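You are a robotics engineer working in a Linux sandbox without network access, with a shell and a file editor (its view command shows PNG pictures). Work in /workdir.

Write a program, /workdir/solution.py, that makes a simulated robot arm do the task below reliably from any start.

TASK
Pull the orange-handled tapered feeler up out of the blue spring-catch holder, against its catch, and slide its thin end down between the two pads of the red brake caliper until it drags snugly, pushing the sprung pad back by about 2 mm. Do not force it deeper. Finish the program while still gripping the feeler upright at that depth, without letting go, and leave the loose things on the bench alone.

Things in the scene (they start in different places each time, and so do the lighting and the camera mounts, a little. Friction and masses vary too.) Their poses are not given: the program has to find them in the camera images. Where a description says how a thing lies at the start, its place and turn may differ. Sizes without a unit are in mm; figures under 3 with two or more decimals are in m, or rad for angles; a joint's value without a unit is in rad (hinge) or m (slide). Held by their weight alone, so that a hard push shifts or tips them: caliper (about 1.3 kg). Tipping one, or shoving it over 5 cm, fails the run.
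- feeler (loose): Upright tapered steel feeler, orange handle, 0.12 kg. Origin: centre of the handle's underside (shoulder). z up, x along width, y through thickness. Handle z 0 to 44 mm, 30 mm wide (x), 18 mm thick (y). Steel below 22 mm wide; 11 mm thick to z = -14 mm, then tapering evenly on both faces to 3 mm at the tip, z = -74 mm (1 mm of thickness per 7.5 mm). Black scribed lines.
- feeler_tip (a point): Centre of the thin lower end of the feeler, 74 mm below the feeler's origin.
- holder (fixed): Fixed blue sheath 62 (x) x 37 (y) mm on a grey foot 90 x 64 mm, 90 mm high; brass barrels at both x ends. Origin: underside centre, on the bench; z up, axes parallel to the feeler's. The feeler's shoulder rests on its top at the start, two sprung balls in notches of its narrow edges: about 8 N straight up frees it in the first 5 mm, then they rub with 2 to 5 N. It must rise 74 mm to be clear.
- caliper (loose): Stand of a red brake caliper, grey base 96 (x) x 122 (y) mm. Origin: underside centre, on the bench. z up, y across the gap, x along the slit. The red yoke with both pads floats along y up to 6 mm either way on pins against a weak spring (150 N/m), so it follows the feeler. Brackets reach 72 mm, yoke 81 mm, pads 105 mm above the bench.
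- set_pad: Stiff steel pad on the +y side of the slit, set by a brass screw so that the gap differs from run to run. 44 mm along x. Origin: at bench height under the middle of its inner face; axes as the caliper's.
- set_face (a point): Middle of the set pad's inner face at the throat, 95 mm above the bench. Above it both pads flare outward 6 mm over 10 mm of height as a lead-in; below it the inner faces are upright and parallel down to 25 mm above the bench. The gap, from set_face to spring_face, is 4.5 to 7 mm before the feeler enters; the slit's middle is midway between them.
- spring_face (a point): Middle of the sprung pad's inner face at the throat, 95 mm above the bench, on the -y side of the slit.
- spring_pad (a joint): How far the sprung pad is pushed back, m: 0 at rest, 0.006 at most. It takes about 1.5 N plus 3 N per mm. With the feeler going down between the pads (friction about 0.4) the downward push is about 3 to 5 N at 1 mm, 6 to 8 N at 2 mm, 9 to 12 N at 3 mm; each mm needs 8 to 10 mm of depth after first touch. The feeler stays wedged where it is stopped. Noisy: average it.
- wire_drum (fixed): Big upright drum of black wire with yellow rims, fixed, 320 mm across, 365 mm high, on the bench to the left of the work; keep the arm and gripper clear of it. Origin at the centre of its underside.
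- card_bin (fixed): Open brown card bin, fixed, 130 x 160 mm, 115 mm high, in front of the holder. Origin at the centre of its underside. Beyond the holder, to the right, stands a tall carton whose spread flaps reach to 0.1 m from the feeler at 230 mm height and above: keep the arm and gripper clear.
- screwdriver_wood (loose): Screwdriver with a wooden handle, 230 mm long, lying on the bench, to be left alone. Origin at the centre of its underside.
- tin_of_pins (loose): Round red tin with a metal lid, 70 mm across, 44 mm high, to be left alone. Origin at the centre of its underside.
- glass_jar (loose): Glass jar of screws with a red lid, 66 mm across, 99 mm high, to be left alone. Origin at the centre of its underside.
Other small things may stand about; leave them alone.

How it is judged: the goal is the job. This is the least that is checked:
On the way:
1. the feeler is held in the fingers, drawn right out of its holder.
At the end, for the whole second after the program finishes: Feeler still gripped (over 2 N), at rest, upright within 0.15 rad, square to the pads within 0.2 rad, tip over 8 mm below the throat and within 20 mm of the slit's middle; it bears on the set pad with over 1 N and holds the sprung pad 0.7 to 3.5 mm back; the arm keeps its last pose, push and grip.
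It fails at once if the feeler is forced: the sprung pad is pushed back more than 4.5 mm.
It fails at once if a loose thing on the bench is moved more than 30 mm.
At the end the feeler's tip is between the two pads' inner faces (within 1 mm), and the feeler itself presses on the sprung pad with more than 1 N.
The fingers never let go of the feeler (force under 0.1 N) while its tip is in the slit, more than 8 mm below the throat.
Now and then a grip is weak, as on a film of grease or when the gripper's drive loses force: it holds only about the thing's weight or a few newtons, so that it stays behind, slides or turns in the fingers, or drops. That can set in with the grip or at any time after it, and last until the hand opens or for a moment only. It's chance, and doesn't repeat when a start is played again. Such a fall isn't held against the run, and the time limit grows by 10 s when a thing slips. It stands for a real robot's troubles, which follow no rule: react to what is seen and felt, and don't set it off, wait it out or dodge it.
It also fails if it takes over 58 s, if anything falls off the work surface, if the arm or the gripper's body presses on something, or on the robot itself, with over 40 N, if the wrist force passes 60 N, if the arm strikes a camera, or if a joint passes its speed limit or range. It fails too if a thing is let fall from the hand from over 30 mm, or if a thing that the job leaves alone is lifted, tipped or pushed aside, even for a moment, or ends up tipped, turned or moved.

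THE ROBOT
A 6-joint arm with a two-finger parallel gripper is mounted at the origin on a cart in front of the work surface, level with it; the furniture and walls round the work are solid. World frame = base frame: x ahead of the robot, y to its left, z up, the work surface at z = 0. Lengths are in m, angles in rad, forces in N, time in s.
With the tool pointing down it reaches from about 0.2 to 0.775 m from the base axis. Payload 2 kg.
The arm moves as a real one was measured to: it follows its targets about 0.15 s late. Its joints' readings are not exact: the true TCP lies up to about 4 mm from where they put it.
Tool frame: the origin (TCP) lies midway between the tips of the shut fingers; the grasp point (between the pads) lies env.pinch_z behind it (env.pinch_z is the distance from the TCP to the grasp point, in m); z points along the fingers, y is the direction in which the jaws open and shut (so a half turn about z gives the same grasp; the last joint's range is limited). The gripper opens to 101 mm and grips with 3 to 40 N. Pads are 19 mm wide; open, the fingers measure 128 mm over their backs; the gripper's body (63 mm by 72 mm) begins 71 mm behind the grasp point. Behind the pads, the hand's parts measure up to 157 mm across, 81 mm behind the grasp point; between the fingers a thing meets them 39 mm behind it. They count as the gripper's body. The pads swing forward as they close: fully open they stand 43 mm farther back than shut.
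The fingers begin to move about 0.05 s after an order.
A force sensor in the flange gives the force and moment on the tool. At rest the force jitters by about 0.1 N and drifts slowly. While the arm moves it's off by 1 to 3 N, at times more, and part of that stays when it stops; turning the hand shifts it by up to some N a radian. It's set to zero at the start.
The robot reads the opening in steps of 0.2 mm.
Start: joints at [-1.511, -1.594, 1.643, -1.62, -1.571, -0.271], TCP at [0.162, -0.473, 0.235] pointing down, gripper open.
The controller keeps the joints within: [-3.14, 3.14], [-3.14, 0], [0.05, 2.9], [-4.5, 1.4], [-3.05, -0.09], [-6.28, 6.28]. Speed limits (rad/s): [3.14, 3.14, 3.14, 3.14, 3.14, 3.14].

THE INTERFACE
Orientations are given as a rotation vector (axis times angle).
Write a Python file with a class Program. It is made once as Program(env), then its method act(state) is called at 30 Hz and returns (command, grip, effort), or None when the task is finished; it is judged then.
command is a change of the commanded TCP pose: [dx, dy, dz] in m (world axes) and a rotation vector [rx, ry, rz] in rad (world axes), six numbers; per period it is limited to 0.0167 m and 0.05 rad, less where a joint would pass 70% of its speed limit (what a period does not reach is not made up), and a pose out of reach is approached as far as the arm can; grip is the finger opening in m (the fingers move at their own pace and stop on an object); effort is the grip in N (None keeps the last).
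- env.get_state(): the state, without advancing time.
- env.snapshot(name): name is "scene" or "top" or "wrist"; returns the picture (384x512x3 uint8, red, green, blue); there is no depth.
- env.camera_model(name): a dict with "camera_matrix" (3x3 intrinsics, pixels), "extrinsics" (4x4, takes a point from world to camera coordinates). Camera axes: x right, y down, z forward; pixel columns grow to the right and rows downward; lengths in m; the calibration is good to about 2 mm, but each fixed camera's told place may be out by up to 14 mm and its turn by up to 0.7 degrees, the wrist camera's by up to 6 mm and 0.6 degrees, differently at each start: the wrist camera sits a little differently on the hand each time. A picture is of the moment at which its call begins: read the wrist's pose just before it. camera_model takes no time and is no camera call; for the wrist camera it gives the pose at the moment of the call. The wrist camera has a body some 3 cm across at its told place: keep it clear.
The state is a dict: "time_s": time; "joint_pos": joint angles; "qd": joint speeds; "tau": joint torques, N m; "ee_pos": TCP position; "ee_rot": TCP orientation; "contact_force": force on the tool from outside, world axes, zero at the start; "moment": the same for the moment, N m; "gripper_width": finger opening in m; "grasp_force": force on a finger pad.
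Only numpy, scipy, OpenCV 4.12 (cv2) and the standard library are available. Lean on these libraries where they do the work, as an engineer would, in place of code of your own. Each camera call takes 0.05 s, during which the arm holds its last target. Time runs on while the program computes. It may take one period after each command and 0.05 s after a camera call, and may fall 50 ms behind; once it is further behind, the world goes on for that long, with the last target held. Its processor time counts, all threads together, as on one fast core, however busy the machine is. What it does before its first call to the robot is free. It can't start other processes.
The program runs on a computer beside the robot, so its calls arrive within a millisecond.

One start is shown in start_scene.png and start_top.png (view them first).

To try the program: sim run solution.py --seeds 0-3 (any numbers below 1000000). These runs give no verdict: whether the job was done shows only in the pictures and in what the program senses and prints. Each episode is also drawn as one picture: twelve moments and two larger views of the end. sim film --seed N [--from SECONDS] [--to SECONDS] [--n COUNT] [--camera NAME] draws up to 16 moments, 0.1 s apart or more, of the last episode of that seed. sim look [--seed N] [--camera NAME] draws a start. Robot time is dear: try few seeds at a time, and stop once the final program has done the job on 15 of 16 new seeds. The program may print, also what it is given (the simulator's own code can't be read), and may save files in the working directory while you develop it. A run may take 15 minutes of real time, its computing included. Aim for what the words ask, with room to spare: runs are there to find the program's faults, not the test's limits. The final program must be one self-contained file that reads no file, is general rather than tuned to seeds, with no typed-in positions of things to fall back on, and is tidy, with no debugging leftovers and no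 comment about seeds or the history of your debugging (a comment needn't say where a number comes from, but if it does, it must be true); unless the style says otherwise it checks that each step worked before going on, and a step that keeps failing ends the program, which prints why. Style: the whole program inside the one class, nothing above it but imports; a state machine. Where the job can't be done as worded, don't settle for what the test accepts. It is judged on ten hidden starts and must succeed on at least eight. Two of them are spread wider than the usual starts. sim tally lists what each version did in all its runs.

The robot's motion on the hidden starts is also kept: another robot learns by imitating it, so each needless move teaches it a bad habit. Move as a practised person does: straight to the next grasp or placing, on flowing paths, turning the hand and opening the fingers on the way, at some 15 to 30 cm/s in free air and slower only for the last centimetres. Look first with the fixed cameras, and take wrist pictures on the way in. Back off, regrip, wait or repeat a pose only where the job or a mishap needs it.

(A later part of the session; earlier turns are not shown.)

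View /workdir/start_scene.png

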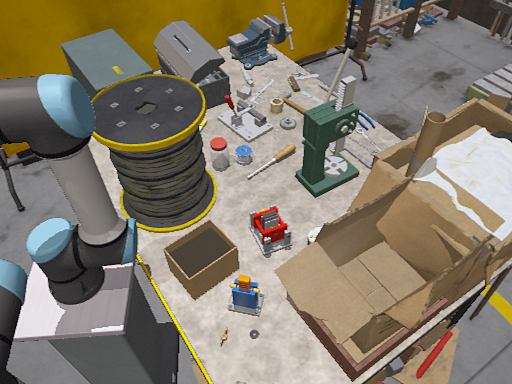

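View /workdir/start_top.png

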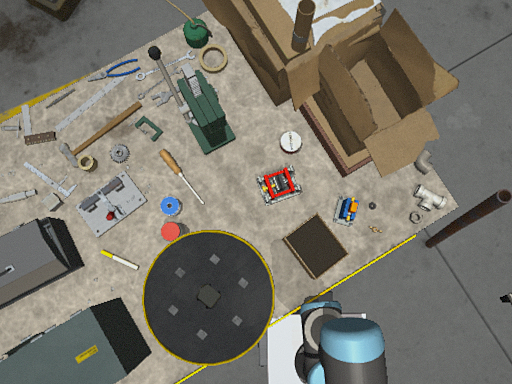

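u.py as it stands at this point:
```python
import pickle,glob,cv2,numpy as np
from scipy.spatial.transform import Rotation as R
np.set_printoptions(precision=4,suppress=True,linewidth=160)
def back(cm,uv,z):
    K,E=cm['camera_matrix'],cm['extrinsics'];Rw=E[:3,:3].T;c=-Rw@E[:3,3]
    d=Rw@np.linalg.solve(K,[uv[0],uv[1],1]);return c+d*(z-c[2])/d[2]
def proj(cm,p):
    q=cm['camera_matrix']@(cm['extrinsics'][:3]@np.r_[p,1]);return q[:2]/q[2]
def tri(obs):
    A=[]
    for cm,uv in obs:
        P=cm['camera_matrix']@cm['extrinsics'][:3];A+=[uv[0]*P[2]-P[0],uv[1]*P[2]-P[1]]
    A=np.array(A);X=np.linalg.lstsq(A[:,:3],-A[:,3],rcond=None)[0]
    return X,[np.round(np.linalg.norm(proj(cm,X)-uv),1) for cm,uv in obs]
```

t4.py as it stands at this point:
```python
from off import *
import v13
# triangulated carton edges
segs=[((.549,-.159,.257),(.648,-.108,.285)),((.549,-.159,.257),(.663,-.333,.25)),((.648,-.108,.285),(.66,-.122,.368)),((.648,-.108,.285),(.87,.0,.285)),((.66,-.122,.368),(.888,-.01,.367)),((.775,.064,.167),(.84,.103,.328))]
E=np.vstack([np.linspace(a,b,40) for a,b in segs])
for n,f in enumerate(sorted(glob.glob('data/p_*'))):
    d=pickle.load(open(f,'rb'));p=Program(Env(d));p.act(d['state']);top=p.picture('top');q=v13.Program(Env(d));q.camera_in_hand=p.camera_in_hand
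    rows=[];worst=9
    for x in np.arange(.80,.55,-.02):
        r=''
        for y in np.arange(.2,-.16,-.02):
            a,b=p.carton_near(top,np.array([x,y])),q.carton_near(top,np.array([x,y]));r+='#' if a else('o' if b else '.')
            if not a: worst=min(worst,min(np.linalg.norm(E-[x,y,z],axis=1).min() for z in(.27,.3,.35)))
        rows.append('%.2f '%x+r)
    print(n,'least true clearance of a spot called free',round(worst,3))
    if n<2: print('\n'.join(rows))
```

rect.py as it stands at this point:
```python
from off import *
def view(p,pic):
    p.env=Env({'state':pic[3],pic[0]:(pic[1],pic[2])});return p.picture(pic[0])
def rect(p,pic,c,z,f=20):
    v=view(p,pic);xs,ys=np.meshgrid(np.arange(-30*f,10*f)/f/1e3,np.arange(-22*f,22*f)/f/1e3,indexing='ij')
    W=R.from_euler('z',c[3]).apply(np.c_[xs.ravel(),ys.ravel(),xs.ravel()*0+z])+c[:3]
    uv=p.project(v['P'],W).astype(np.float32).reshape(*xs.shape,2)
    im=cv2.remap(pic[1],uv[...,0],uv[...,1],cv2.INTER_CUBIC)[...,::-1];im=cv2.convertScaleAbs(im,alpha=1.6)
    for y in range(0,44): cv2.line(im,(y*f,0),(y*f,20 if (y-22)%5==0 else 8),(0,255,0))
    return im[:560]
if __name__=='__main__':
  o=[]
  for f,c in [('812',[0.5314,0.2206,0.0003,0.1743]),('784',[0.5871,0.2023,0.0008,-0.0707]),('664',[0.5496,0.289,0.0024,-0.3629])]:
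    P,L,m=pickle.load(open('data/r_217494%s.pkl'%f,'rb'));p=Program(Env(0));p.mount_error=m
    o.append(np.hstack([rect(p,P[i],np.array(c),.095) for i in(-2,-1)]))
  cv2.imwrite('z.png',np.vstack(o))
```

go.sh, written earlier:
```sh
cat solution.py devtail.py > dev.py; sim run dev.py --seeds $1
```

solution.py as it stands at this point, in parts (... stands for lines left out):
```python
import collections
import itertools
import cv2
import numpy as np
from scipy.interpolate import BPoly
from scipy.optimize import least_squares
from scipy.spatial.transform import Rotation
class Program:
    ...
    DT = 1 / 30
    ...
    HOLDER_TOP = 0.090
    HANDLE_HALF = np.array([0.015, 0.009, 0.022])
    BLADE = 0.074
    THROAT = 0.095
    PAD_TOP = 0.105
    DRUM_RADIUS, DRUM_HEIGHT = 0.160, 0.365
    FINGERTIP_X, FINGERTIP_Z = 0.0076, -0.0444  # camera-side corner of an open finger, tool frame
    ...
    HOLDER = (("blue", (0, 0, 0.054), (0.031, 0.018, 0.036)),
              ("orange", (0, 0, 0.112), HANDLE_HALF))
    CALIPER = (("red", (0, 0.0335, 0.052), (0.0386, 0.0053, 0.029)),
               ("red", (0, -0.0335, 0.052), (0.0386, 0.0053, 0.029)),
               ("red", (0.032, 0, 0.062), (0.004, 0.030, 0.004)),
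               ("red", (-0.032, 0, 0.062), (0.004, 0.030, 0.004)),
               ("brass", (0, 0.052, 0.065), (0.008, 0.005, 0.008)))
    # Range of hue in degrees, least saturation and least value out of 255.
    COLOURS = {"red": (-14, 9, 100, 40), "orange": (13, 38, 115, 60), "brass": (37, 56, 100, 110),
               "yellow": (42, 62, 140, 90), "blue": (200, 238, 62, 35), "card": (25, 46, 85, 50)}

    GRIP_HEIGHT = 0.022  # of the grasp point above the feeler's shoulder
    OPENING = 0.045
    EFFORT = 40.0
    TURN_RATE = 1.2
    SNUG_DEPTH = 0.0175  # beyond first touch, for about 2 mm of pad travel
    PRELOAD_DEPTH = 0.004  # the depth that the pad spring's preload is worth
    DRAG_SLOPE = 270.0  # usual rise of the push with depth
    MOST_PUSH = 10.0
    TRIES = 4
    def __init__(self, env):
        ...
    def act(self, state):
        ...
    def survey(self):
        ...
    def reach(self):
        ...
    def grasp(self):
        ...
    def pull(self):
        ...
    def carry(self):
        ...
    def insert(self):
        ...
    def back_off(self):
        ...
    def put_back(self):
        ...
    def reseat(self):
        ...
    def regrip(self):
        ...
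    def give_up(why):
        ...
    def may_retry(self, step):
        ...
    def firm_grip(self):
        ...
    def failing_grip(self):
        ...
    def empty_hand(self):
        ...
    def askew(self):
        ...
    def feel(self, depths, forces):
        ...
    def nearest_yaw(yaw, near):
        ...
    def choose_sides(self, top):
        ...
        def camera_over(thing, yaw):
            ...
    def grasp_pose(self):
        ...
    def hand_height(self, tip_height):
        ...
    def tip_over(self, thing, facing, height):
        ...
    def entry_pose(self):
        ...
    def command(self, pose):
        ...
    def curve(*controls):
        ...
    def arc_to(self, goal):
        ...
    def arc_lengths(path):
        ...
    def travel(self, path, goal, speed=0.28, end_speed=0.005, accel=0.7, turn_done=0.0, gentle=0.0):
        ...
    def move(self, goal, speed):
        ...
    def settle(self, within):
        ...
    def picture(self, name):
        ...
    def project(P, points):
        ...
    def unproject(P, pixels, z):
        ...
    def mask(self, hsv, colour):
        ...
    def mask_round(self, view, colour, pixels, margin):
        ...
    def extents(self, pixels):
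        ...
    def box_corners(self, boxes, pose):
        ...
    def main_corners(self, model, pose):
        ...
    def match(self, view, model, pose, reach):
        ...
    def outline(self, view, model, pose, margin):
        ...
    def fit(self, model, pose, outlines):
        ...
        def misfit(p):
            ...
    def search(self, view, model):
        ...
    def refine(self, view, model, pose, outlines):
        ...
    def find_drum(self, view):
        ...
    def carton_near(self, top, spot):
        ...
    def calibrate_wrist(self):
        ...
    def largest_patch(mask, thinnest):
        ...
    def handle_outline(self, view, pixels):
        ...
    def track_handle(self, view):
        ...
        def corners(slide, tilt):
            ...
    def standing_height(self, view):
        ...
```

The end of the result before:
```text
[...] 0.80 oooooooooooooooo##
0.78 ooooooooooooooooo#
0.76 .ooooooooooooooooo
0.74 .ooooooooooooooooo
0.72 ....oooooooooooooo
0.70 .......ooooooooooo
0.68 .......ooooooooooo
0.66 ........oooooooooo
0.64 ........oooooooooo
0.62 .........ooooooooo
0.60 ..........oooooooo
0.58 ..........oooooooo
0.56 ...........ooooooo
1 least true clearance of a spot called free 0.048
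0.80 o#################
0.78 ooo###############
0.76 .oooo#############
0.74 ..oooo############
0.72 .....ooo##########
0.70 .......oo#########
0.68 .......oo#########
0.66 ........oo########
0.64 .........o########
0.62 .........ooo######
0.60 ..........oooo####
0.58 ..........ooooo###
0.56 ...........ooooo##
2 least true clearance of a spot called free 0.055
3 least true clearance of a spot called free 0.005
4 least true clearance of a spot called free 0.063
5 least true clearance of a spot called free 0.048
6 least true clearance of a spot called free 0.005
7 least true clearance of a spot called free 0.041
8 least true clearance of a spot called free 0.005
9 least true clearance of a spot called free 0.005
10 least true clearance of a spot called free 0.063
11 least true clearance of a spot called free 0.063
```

```bash
cd /workdir; python3 -c "
from u import *
for f in sorted(glob.glob('data/p_*')):
  d=pickle.load(open(f,'rb'));o=[]
  for n in('scene','top'):
    im,cm=d[n];h=cv2.cvtColor(im,cv2.COLOR_RGB2HSV)
    for X in[(.63,-.2,.27),(.76,-.065,.33),(.80,.06,.25),(.45,-.22,0),(.7,.2,0)]:
      u,v=proj(cm,X).astype(int);o.append(np.median(h[v-3:v+4,u-3:u+4].reshape(-1,3),0)[:2].astype(int))
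  print(*o)
"
```

```text
[18 79] [17 82] [18 83] [15  6] [18  7] [ 18 106] [ 18 101] [ 18 101] [28 19] [26 21]
[18 88] [17 96] [17 95] [15  9] [17  5] [ 18 109] [ 18 107] [ 18 103] [25 25] [23 26]
[18 98] [ 18 103] [18 25] [18 23] [20 22] [ 18 115] [ 18 109] [ 18 110] [24 31] [24 31]
[18 86] [17 93] [18 88] [20  8] [19  9] [ 18 102] [18 96] [18 98] [23 16] [24 14]
[18 90] [16 97] [17 96] [15 12] [12 30] [ 18 103] [ 18 103] [ 18 105] [28 18] [28 19]
[18 91] [17 95] [17 91] [17 10] [98  2] [ 18 106] [ 18 100] [ 18 104] [27 19] [30 17]
[18 85] [16 98] [ 17 100] [16 17] [15 17] [18 99] [ 18 107] [ 18 110] [22 28] [22 28]
[17 91] [16 89] [17 90] [9 7] [9 9] [ 17 103] [18 97] [18 95] [27 14] [24 13]
[18 77] [17 99] [15 23] [16 26] [15 25] [18 95] [ 18 113] [ 18 116] [21 37] [21 38]
[18 85] [17 96] [17 94] [8 6] [13  8] [ 18 106] [ 18 102] [ 18 105] [25 22] [26 22]
[18 93] [17 97] [17 96] [16 17] [16 21] [ 18 108] [ 18 104] [ 18 106] [22 22] [21 23]
[18 90] [16 97] [17 95] [13 10] [12 10] [ 18 105] [ 18 102] [18 99] [25 17] [25 18]
```

```bash
cd /workdir; sed -i 's/"card": (25, 46, 85, 50)/"card": (25, 46, 55, 50)/' solution.py; python3 t4.py; python3 -m pyflakes solution.py 2>/dev/null; sed -n 125,205p solution.py
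```

```text
0 least true clearance of a spot called free 0.063
0.80 oo################
0.78 oooo##############
0.76 .oooo#############
0.74 .oooooo###########
0.72 ....oooo##########
0.70 .......oo#########
0.68 .......oo#########
0.66 ........oo########
0.64 ........ooo#######
0.62 .........ooo######
0.60 ..........ooo#####
0.58 ..........oooo####
0.56 ...........oooo###
1 least true clearance of a spot called free 0.063
0.80 o#################
0.78 ooo###############
0.76 .oooo#############
0.74 ..oooo############
0.72 .....ooo##########
0.70 .......oo#########
0.68 .......oo#########
0.66 ........oo########
0.64 .........o########
0.62 .........ooo######
0.60 ..........ooo#####
0.58 ..........oooo####
0.56 ...........oooo###
2 least true clearance of a spot called free 0.055
3 least true clearance of a spot called free 0.048
4 least true clearance of a spot called free 0.063
5 least true clearance of a spot called free 0.063
6 least true clearance of a spot called free 0.055
7 least true clearance of a spot called free 0.063
8 least true clearance of a spot called free 0.047
9 least true clearance of a spot called free 0.063
10 least true clearance of a spot called free 0.063
11 least true clearance of a spot called free 0.063
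        self.slide = self.tilt = 0.0
        if firm < 2 or not self.track_handle(self.picture("wrist")):
            return self.regrip
        return self.back_off if self.in_slit else self.pull

    def pull(self):
        """Draws the feeler straight up against the catch until its tip is clear."""
        start, seated = self.target, self.slide
        goal = np.r_[start[:2], self.hand_height(self.HOLDER_TOP + 0.006), start[3]]
        looks = [0.007, 0.030, 0.055]
        for _ in self.travel(np.array([start[:3], goal[:3]]), lambda: goal, speed=0.12, end_speed=0.12, accel=0.3):
            yield self.step
            if looks and (self.now["ee_pos"][2] - start[2] > looks[0] or not self.firm_grip()):
                looks.pop(0)
                if not self.track_handle(self.picture("wrist")) or self.slide < seated - 0.003:
                    return self.reseat
            if not self.firm_grip():
                return self.reseat
        return self.carry

    def carry(self):
        """Arcs over to the caliper, looking at it and at the handle on the way."""
        path = self.arc_to(self.entry_pose())
        leaving = self.arc_lengths(path)[-1] - 0.012
        looks = [leaving, 0.075, 0.035, 0.008]
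        for tick, left in enumerate(self.travel(path, self.entry_pose, turn_done=0.04, end_speed=0.035)):
            yield self.step
            if self.empty_hand():
                return self.regrip
            if looks and left < looks[0]:
                view = self.picture("wrist")
                self.track_handle(view)
                if looks.pop(0) != leaving:
                    self.caliper = self.refine(view, self.CALIPER, self.caliper, self.caliper_views)
                elif self.slide < -0.004 or not self.firm_grip():
                    return self.reseat
            elif tick % 5 == 0 and not self.firm_grip():
                self.track_handle(self.picture("wrist"))
            if self.failing_grip() or self.askew():
                return self.put_back
        return self.insert if self.caliper_views else self.back_off

    def insert(self):
        """Slides the feeler down to a set depth beyond where it first touches both pads.

        The depth is the feeler's own, so if it slips up in the fingers the hand follows through.
        """
        heights, forces = [], []
        look_ticks, look_heights = [0], [self.hand_height(0)]
        resting = 0
        for tick in range(360):
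            heights.append(self.now["ee_pos"][2])
            forces.append(self.now["contact_force"][2])
            if tick - look_ticks[-1] >= (15 if self.firm_grip() else 7) or resting == 7:
                self.track_handle(self.picture("wrist"))
                look_ticks.append(tick)
                look_heights.append(self.hand_height(0))
            depths = self.THROAT + np.interp(range(tick + 1), look_ticks, look_heights) - heights
            touch, push = self.feel(depths, np.array(forces))
            if self.empty_hand():
                return self.regrip
            if self.failing_grip() or self.askew():
                return self.put_back
            if touch is None:
                if push > 4.5 or depths[-1] > 0.044:
                    return self.back_off
                left = np.inf
            else:
                if push > self.MOST_PUSH and depths[-1] - touch < 0.008:
                    return self.back_off
                lowest = max(self.hand_height(self.THROAT - touch - self.SNUG_DEPTH), self.PAD_TOP + 0.003)
                left = self.target[2] - lowest if push < self.MOST_PUSH else 0.0
            if resting >= 7 and left < 0.0015:
                if push < 2.5 or depths[-1] - touch < 0.008:
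                    return self.back_off
                print(f"Snug: {1000 * (depths[-1] - touch):.1f} mm past first touch, pushing {push:.1f} N; "
                      f"the feeler slid {1000 * abs(self.slide):.0f} mm in the fingers.")
                return None
            resting = resting + 1 if left < (0.0015 if resting else 0.0002) else 0
            speed = 0 if resting else min(0.035 if depths[-1] < 0.002 else 0.022, 0.004 + 4 * left)
            yield self.command(self.target - [0, 0, speed * self.DT, 0])
```

```bash
cd /workdir; sim run solution.py --seeds 300-307 | grep -v -e drawn -e printed:;  sim run solution.py --seeds 308-315 | grep -v -e drawn -e printed:; python3 -c "
import glob,cv2,numpy as np
o=[]
for s in range(300,316):
    im=cv2.imread(glob.glob('pics/film_*_%d.png'%s)[0]);c=cv2.resize(im[770:1030,160:420],(480,480),interpolation=cv2.INTER_CUBIC);c=cv2.convertScaleAbs(c,alpha=1.4);cv2.putText(c,str(s),(5,25),0,.9,(0,255,0),2);o.append(c)
cv2.imwrite('z.png',np.vstack([np.hstack(o[i:i+4]) for i in range(0,16,4)]))"; sim tally | tail -2
```

View /workdir/z.png

```text
seed 300: ran (11.14 s, 0.09 s of it while the program computed)
  peaks (forces smoothed over 0.04 s; joint_speed as a share of its limit): {'wrist_N': 6.54, 'joint_speed': 0.59}
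    Snug: 17.0 mm past first touch, pushing 5.0 N; the feeler slid 0 mm in the fingers.
seed 301: ran (4.42 s, 0.07 s of it while the program computed)
  peaks (forces smoothed over 0.04 s; joint_speed as a share of its limit): {'wrist_N': 1.47, 'joint_speed': 0.46}
    Stopped: the wrist camera does not find the holder.
seed 302: ran (10.87 s, 0.14 s of it while the program computed)
  peaks (forces smoothed over 0.04 s; joint_speed as a share of its limit): {'wrist_N': 5.11, 'joint_speed': 0.46}
    Snug: 16.9 mm past first touch, pushing 4.8 N; the feeler slid 0 mm in the fingers.
seed 303: ran (10.7 s, 0.08 s of it while the program computed)
  peaks (forces smoothed over 0.04 s; joint_speed as a share of its limit): {'wrist_N': 5.28, 'joint_speed': 0.54}
    Snug: 17.0 mm past first touch, pushing 5.1 N; the feeler slid 6 mm in the fingers.
seed 304: ran (10.53 s, 0.12 s of it while the program computed)
  peaks (forces smoothed over 0.04 s; joint_speed as a share of its limit): {'wrist_N': 4.81, 'joint_speed': 0.37}
    Snug: 17.2 mm past first touch, pushing 4.6 N; the feeler slid 0 mm in the fingers.
seed 305: ran (11.08 s, 0.1 s of it while the program computed)
  peaks (forces smoothed over 0.04 s; joint_speed as a share of its limit): {'wrist_N': 4.99, 'joint_speed': 0.26}
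    Snug: 16.9 mm past first touch, pushing 5.0 N; the feeler slid 0 mm in the fingers.
seed 306: ran (10.42 s, 0.09 s of it while the program computed)
  peaks (forces smoothed over 0.04 s; joint_speed as a share of its limit): {'wrist_N': 6.32, 'joint_speed': 0.52}
    Snug: 16.8 mm past first touch, pushing 5.5 N; the feeler slid 7 mm in the fingers.
seed 307: ran (10.64 s, 0.11 s of it while the program computed)
  peaks (forces smoothed over 0.04 s; joint_speed as a share of its limit): {'wrist_N': 5.15, 'joint_speed': 0.46}
    Snug: 16.9 mm past first touch, pushing 5.6 N; the feeler slid 0 mm in the fingers.
8 run
seed 308: ran (11.49 s, 0.16 s of it while the program computed)
  peaks (forces smoothed over 0.04 s; joint_speed as a share of its limit): {'wrist_N': 5.2, 'joint_speed': 0.25}
    Snug: 17.6 mm past first touch, pushing 5.3 N; the feeler slid 1 mm in the fingers.
seed 309: ran (11.47 s, 0.12 s of it while the program computed)
  peaks (forces smoothed over 0.04 s; joint_speed as a share of its limit): {'wrist_N': 5.27, 'joint_speed': 0.46}
    Snug: 17.0 mm past first touch, pushing 4.5 N; the feeler slid 1 mm in the fingers.
seed 310: ran (10.83 s, 0.13 s of it while the program computed)
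  peaks (forces smoothed over 0.04 s; joint_speed as a share of its limit): {'wrist_N': 5.27, 'joint_speed': 0.24}
    Snug: 17.0 mm past first touch, pushing 5.2 N; the feeler slid 0 mm in the fingers.
seed 311: ran (10.82 s, 0.12 s of it while the program computed)
  peaks (forces smoothed over 0.04 s; joint_speed as a share of its limit): {'wrist_N': 5.03, 'joint_speed': 0.48}
    Snug: 16.9 mm past first touch, pushing 4.8 N; the feeler slid 0 mm in the fingers.
seed 312: ran (10.52 s, 0.12 s of it while the program computed)
  peaks (forces smoothed over 0.04 s; joint_speed as a share of its limit): {'wrist_N': 5.33, 'joint_speed': 0.55}
    Snug: 16.8 mm past first touch, pushing 5.6 N; the feeler slid 0 mm in the fingers.
seed 313: ran (10.9 s, 0.13 s of it while the program computed)
  peaks (forces smoothed over 0.04 s; joint_speed as a share of its limit): {'wrist_N': 5.78, 'joint_speed': 0.26}
    Snug: 16.9 mm past first touch, pushing 5.4 N; the feeler slid 0 mm in the fingers.
seed 314: ran (11.26 s, 0.11 s of it while the program computed)
  peaks (forces smoothed over 0.04 s; joint_speed as a share of its limit): {'wrist_N': 5.42, 'joint_speed': 0.47}
    Snug: 17.1 mm past first touch, pushing 5.1 N; the feeler slid 0 mm in the fingers.
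seed 315: ran (11.07 s, 0.09 s of it while the program computed)
  peaks (forces smoothed over 0.04 s; joint_speed as a share of its limit): {'wrist_N': 5.31, 'joint_speed': 0.51}
    Snug: 16.8 mm past first touch, pushing 6.1 N; the feeler slid 0 mm in the fingers.
8 run
version 13, solution.py: 16 runs, on seeds 200-215; peak wrist force 6 N, highest fall 0 mm, largest shift of a thing to be left alone 0 mm
version 14, solution.py as it stands: 16 runs, on seeds 300-315; peak wrist force 6 N, highest fall 0 mm, largest shift of a thing to be left alone 0 mm
```

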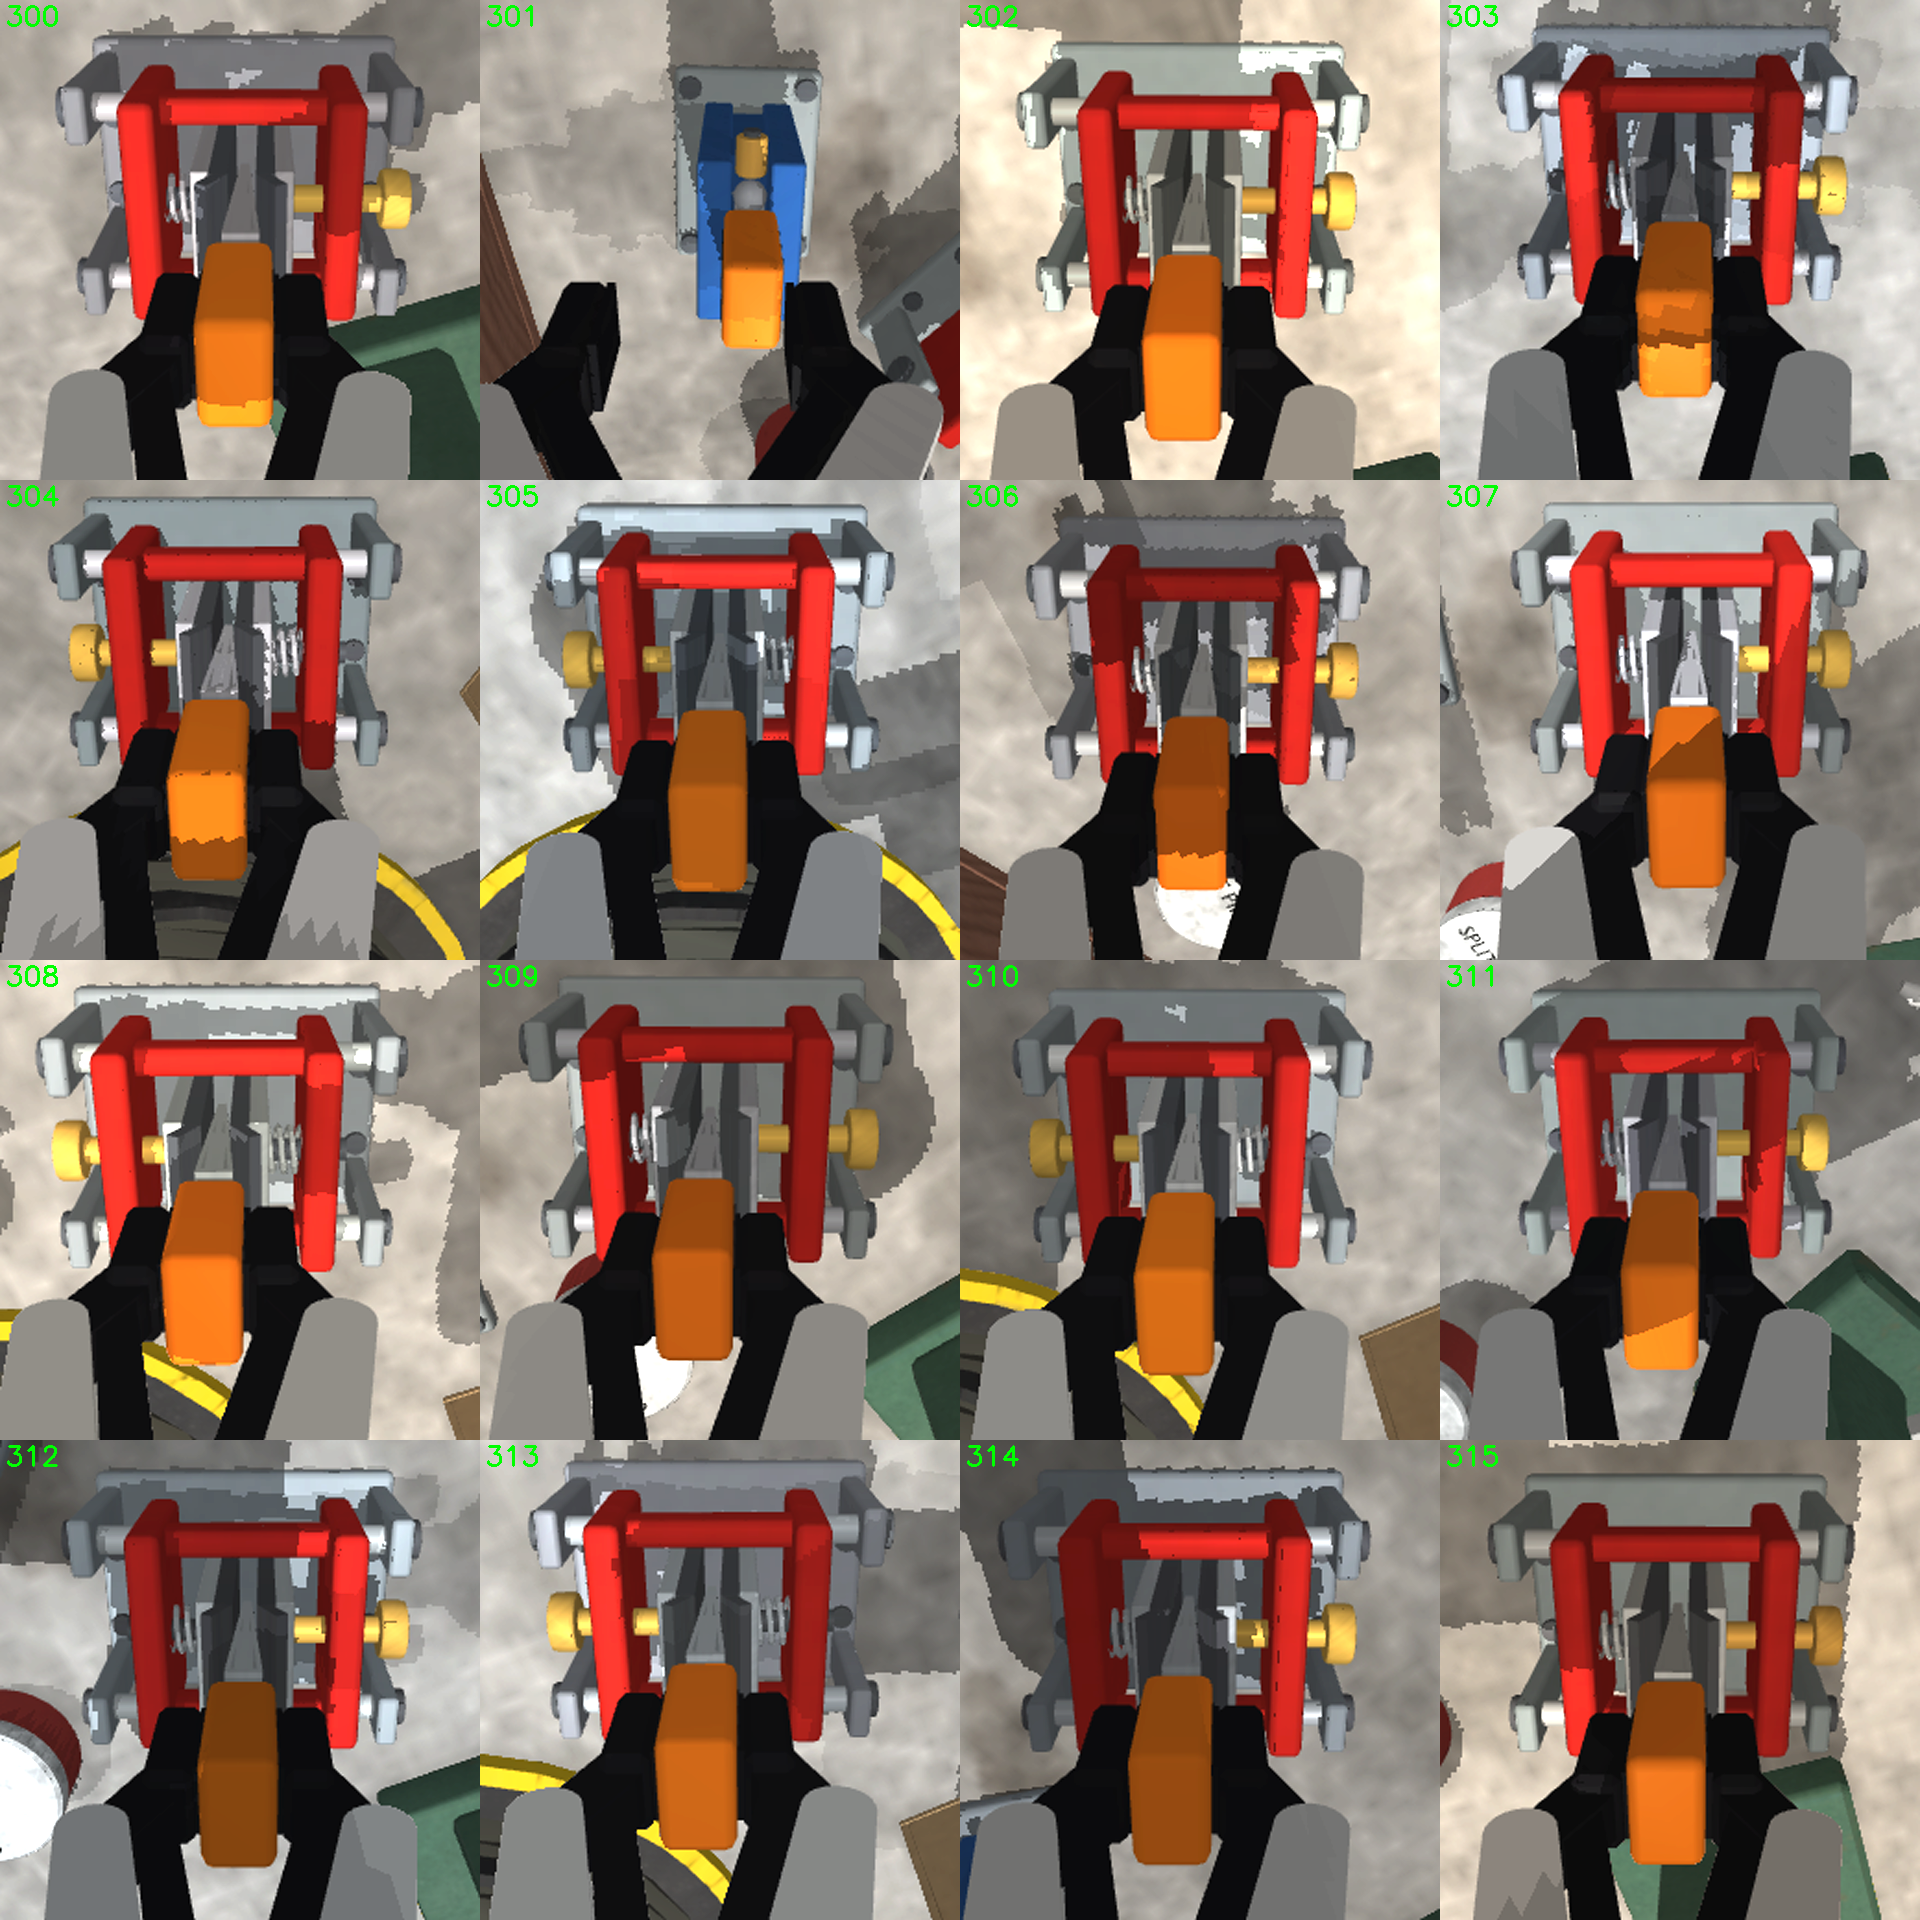

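```bash
cd /workdir; sh go.sh 301-301 | tee o1.txt; cat > t5.py <<'E'
from rect import *
f=sorted(glob.glob('data/r_*'))[-1];print(f)
P,L,m=pickle.load(open(f,'rb'));p=Program(Env(0));p.mount_error=m
o=[];h=p.search(view(p,P[0]),p.HOLDER)
for pic in [q for q in P[2:] if q[0]=='wrist'][:3]:
    v=view(p,pic);im=pic[1][...,::-1].copy();im2=im.copy();im2[p.mask(v['hsv'],'blue')>0]=(0,255,0);im2[p.mask(v['hsv'],'orange')>0]=(255,0,255);o.append(np.vstack([im,im2]))
    s,r=p.match(v,p.HOLDER,h,50);print(s,r);r,e=p.fit(p.HOLDER,r,[p.outline(v,p.HOLDER,r,5)]);print(r,e)
for y in range(100,230,8): print(y,*v['hsv'][y,235:295:6])
cv2.imwrite('z.png',np.hstack(o))
E
python3 t5.py
```

View /workdir/z.png

```text
seed 301: ran (4.45 s, 0.1 s of it while the program computed)
  peaks (forces smoothed over 0.04 s; joint_speed as a share of its limit): {'wrist_N': 1.47, 'joint_speed': 0.46}
  printed:
    data/r_221257040.pkl
    sides [-2.78 -3.51] mount [ 0.9  1.1 -1.4]
      2.57 refine False [ 0.5848  0.0164  0.     -2.7837] [0. 0. 0. 0.]
      2.82 refine False [ 0.5848  0.0164  0.     -2.7837] [0. 0. 0. 0.]
      3.1 refine False [ 0.5848  0.0164  0.     -2.7837] [0. 0. 0. 0.]
    Stopped: the wrist camera does not find the holder.
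    3.1 None [0.5807 0.0155 0.1733] [0.5838 2.5287 0.3296] 0.0 0.044923
seed 301 drawn, picture: /workdir/pics/film_74_301.png
1 run
data/r_221257040.pkl
0.5137213468551636 [ 0.5982  0.0375  0.     -2.7837]
[ 0.5949  0.0351  0.     -2.8638] 15.423548598142295
0.49223610758781433 [ 0.6012  0.0394  0.     -2.7837]
[ 0.5941  0.0346  0.     -2.8795] 14.042157483627982
0.4310013949871063 [ 0.5906  0.0372  0.     -2.7837]
[ 0.5906  0.0343  0.     -2.8392] 4.901875800972348
100 [ 12  26 147] [ 13  25 143] [ 12  24 141] [ 13  23 132] [ 11  21 133] [ 12  19 131] [ 10  24 127] [ 10  24 128] [ 11  21 132] [ 12  23 201]
108 [  0   2 144] [  0   2 142] [150   2 142] [ 15   4 141] [ 60   2 140] [ 30   2 139] [ 90   2 143] [  0   1 186] [  0   4 141] [105   3 157]
116 [  5  13 117] [ 15   4 145] [150   2 144] [  0   0 142] [150   2 142] [ 45   4 145] [ 30   2 142] [120   1 194] [140  11 143] [  0   3 166]
124 [  5  11 137] [120  31 116] [115  51 110] [110  13 116] [ 30   6 123] [112  77 106] [111  75 105] [100   4 203] [ 60   1 215] [ 13  21 197]
132 [  0   9 139] [128  23 121] [122  35 116] [150  10 104] [150   7 103] [112  72 106] [113  73 105] [112  77 103] [ 90   2 217] [ 12  25 201]
140 [  8  14 141] [132  27 125] [132  27 122] [ 14  89 163] [ 15 111 198] [ 16 112 201] [115  70 110] [114  72 106] [ 90   1 216] [ 11  28 189]
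148 [150  12 133] [120  42 146] [121  46 145] [ 13  82 168] [ 15 103 196] [ 11  61 133] [110 124 210] [110 129 216] [ 45   2 214] [ 12  36 176]
156 [158  15 135] [126  45 148] [126  47 146] [174  25 150] [171  22 164] [132  41 123] [111 112 211] [110 125 215] [ 30   2 223] [ 12  35 169]
164 [147  16 158] [132  40 145] [132  43 148] [174  32 152] [175  30 152] [152  32 127] [114  94 206] [112 112 212] [  0   0 221] [ 12  35 167]
172 [155  19 163] [139  41 149] [  2  75 169] [  5 100 173] [  5  98 177] [  4  97 173] [117  82 206] [115  92 209] [ 15   2 218] [  9  39 155]
180 [166  35 153] [126  60 188] [  5  93 176] [  5 101 182] [  5 104 179] [  4 104 181] [172  64 156] [120  73 205] [177  13 194] [  7  38 169]
188 [171  28 181] [131  58 186] [  6 106 193] [  8 123 231] [  8 131 232] [  8 134 229] [  7 131 209] [124  73 206] [  6  44 187] [  7  44 187]
196 [171  32 182] [132  56 188] [  8 122 232] [ 15 116 247] [ 16 117 247] [ 17 120 247] [  9 131 233] [122  73 211] [  6  47 199] [  6  46 196]
204 [174  33 184] [128  60 205] [  8 124 237] [ 15 115 247] [ 16 114 247] [ 18 115 247] [175  78 207] [121  78 203] [  7  44 210] [  6  41 212]
212 [170  29 187] [126  63 208] [  9 123 240] [ 15 114 247] [ 17 110 247] [ 18 112 247] [143  65 195] [  1  85 126] [  3  82 125] [  2  80 124]
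220 [  8  36 212] [  7  43 214] [  9 119 238] [ 16 113 247] [ 17 110 247] [ 18 110 247] [  7  53 196] [  3  88 122] [  3  86 113] [  2  79 113]
228 [ 10  30 216] [ 10  34 220] [  8  38 220] [  7  46 217] [  7  48 213] [  7  50 214] [  7  49 209] [  3  85 126] [  3  81 110] [  3  78 101]
```

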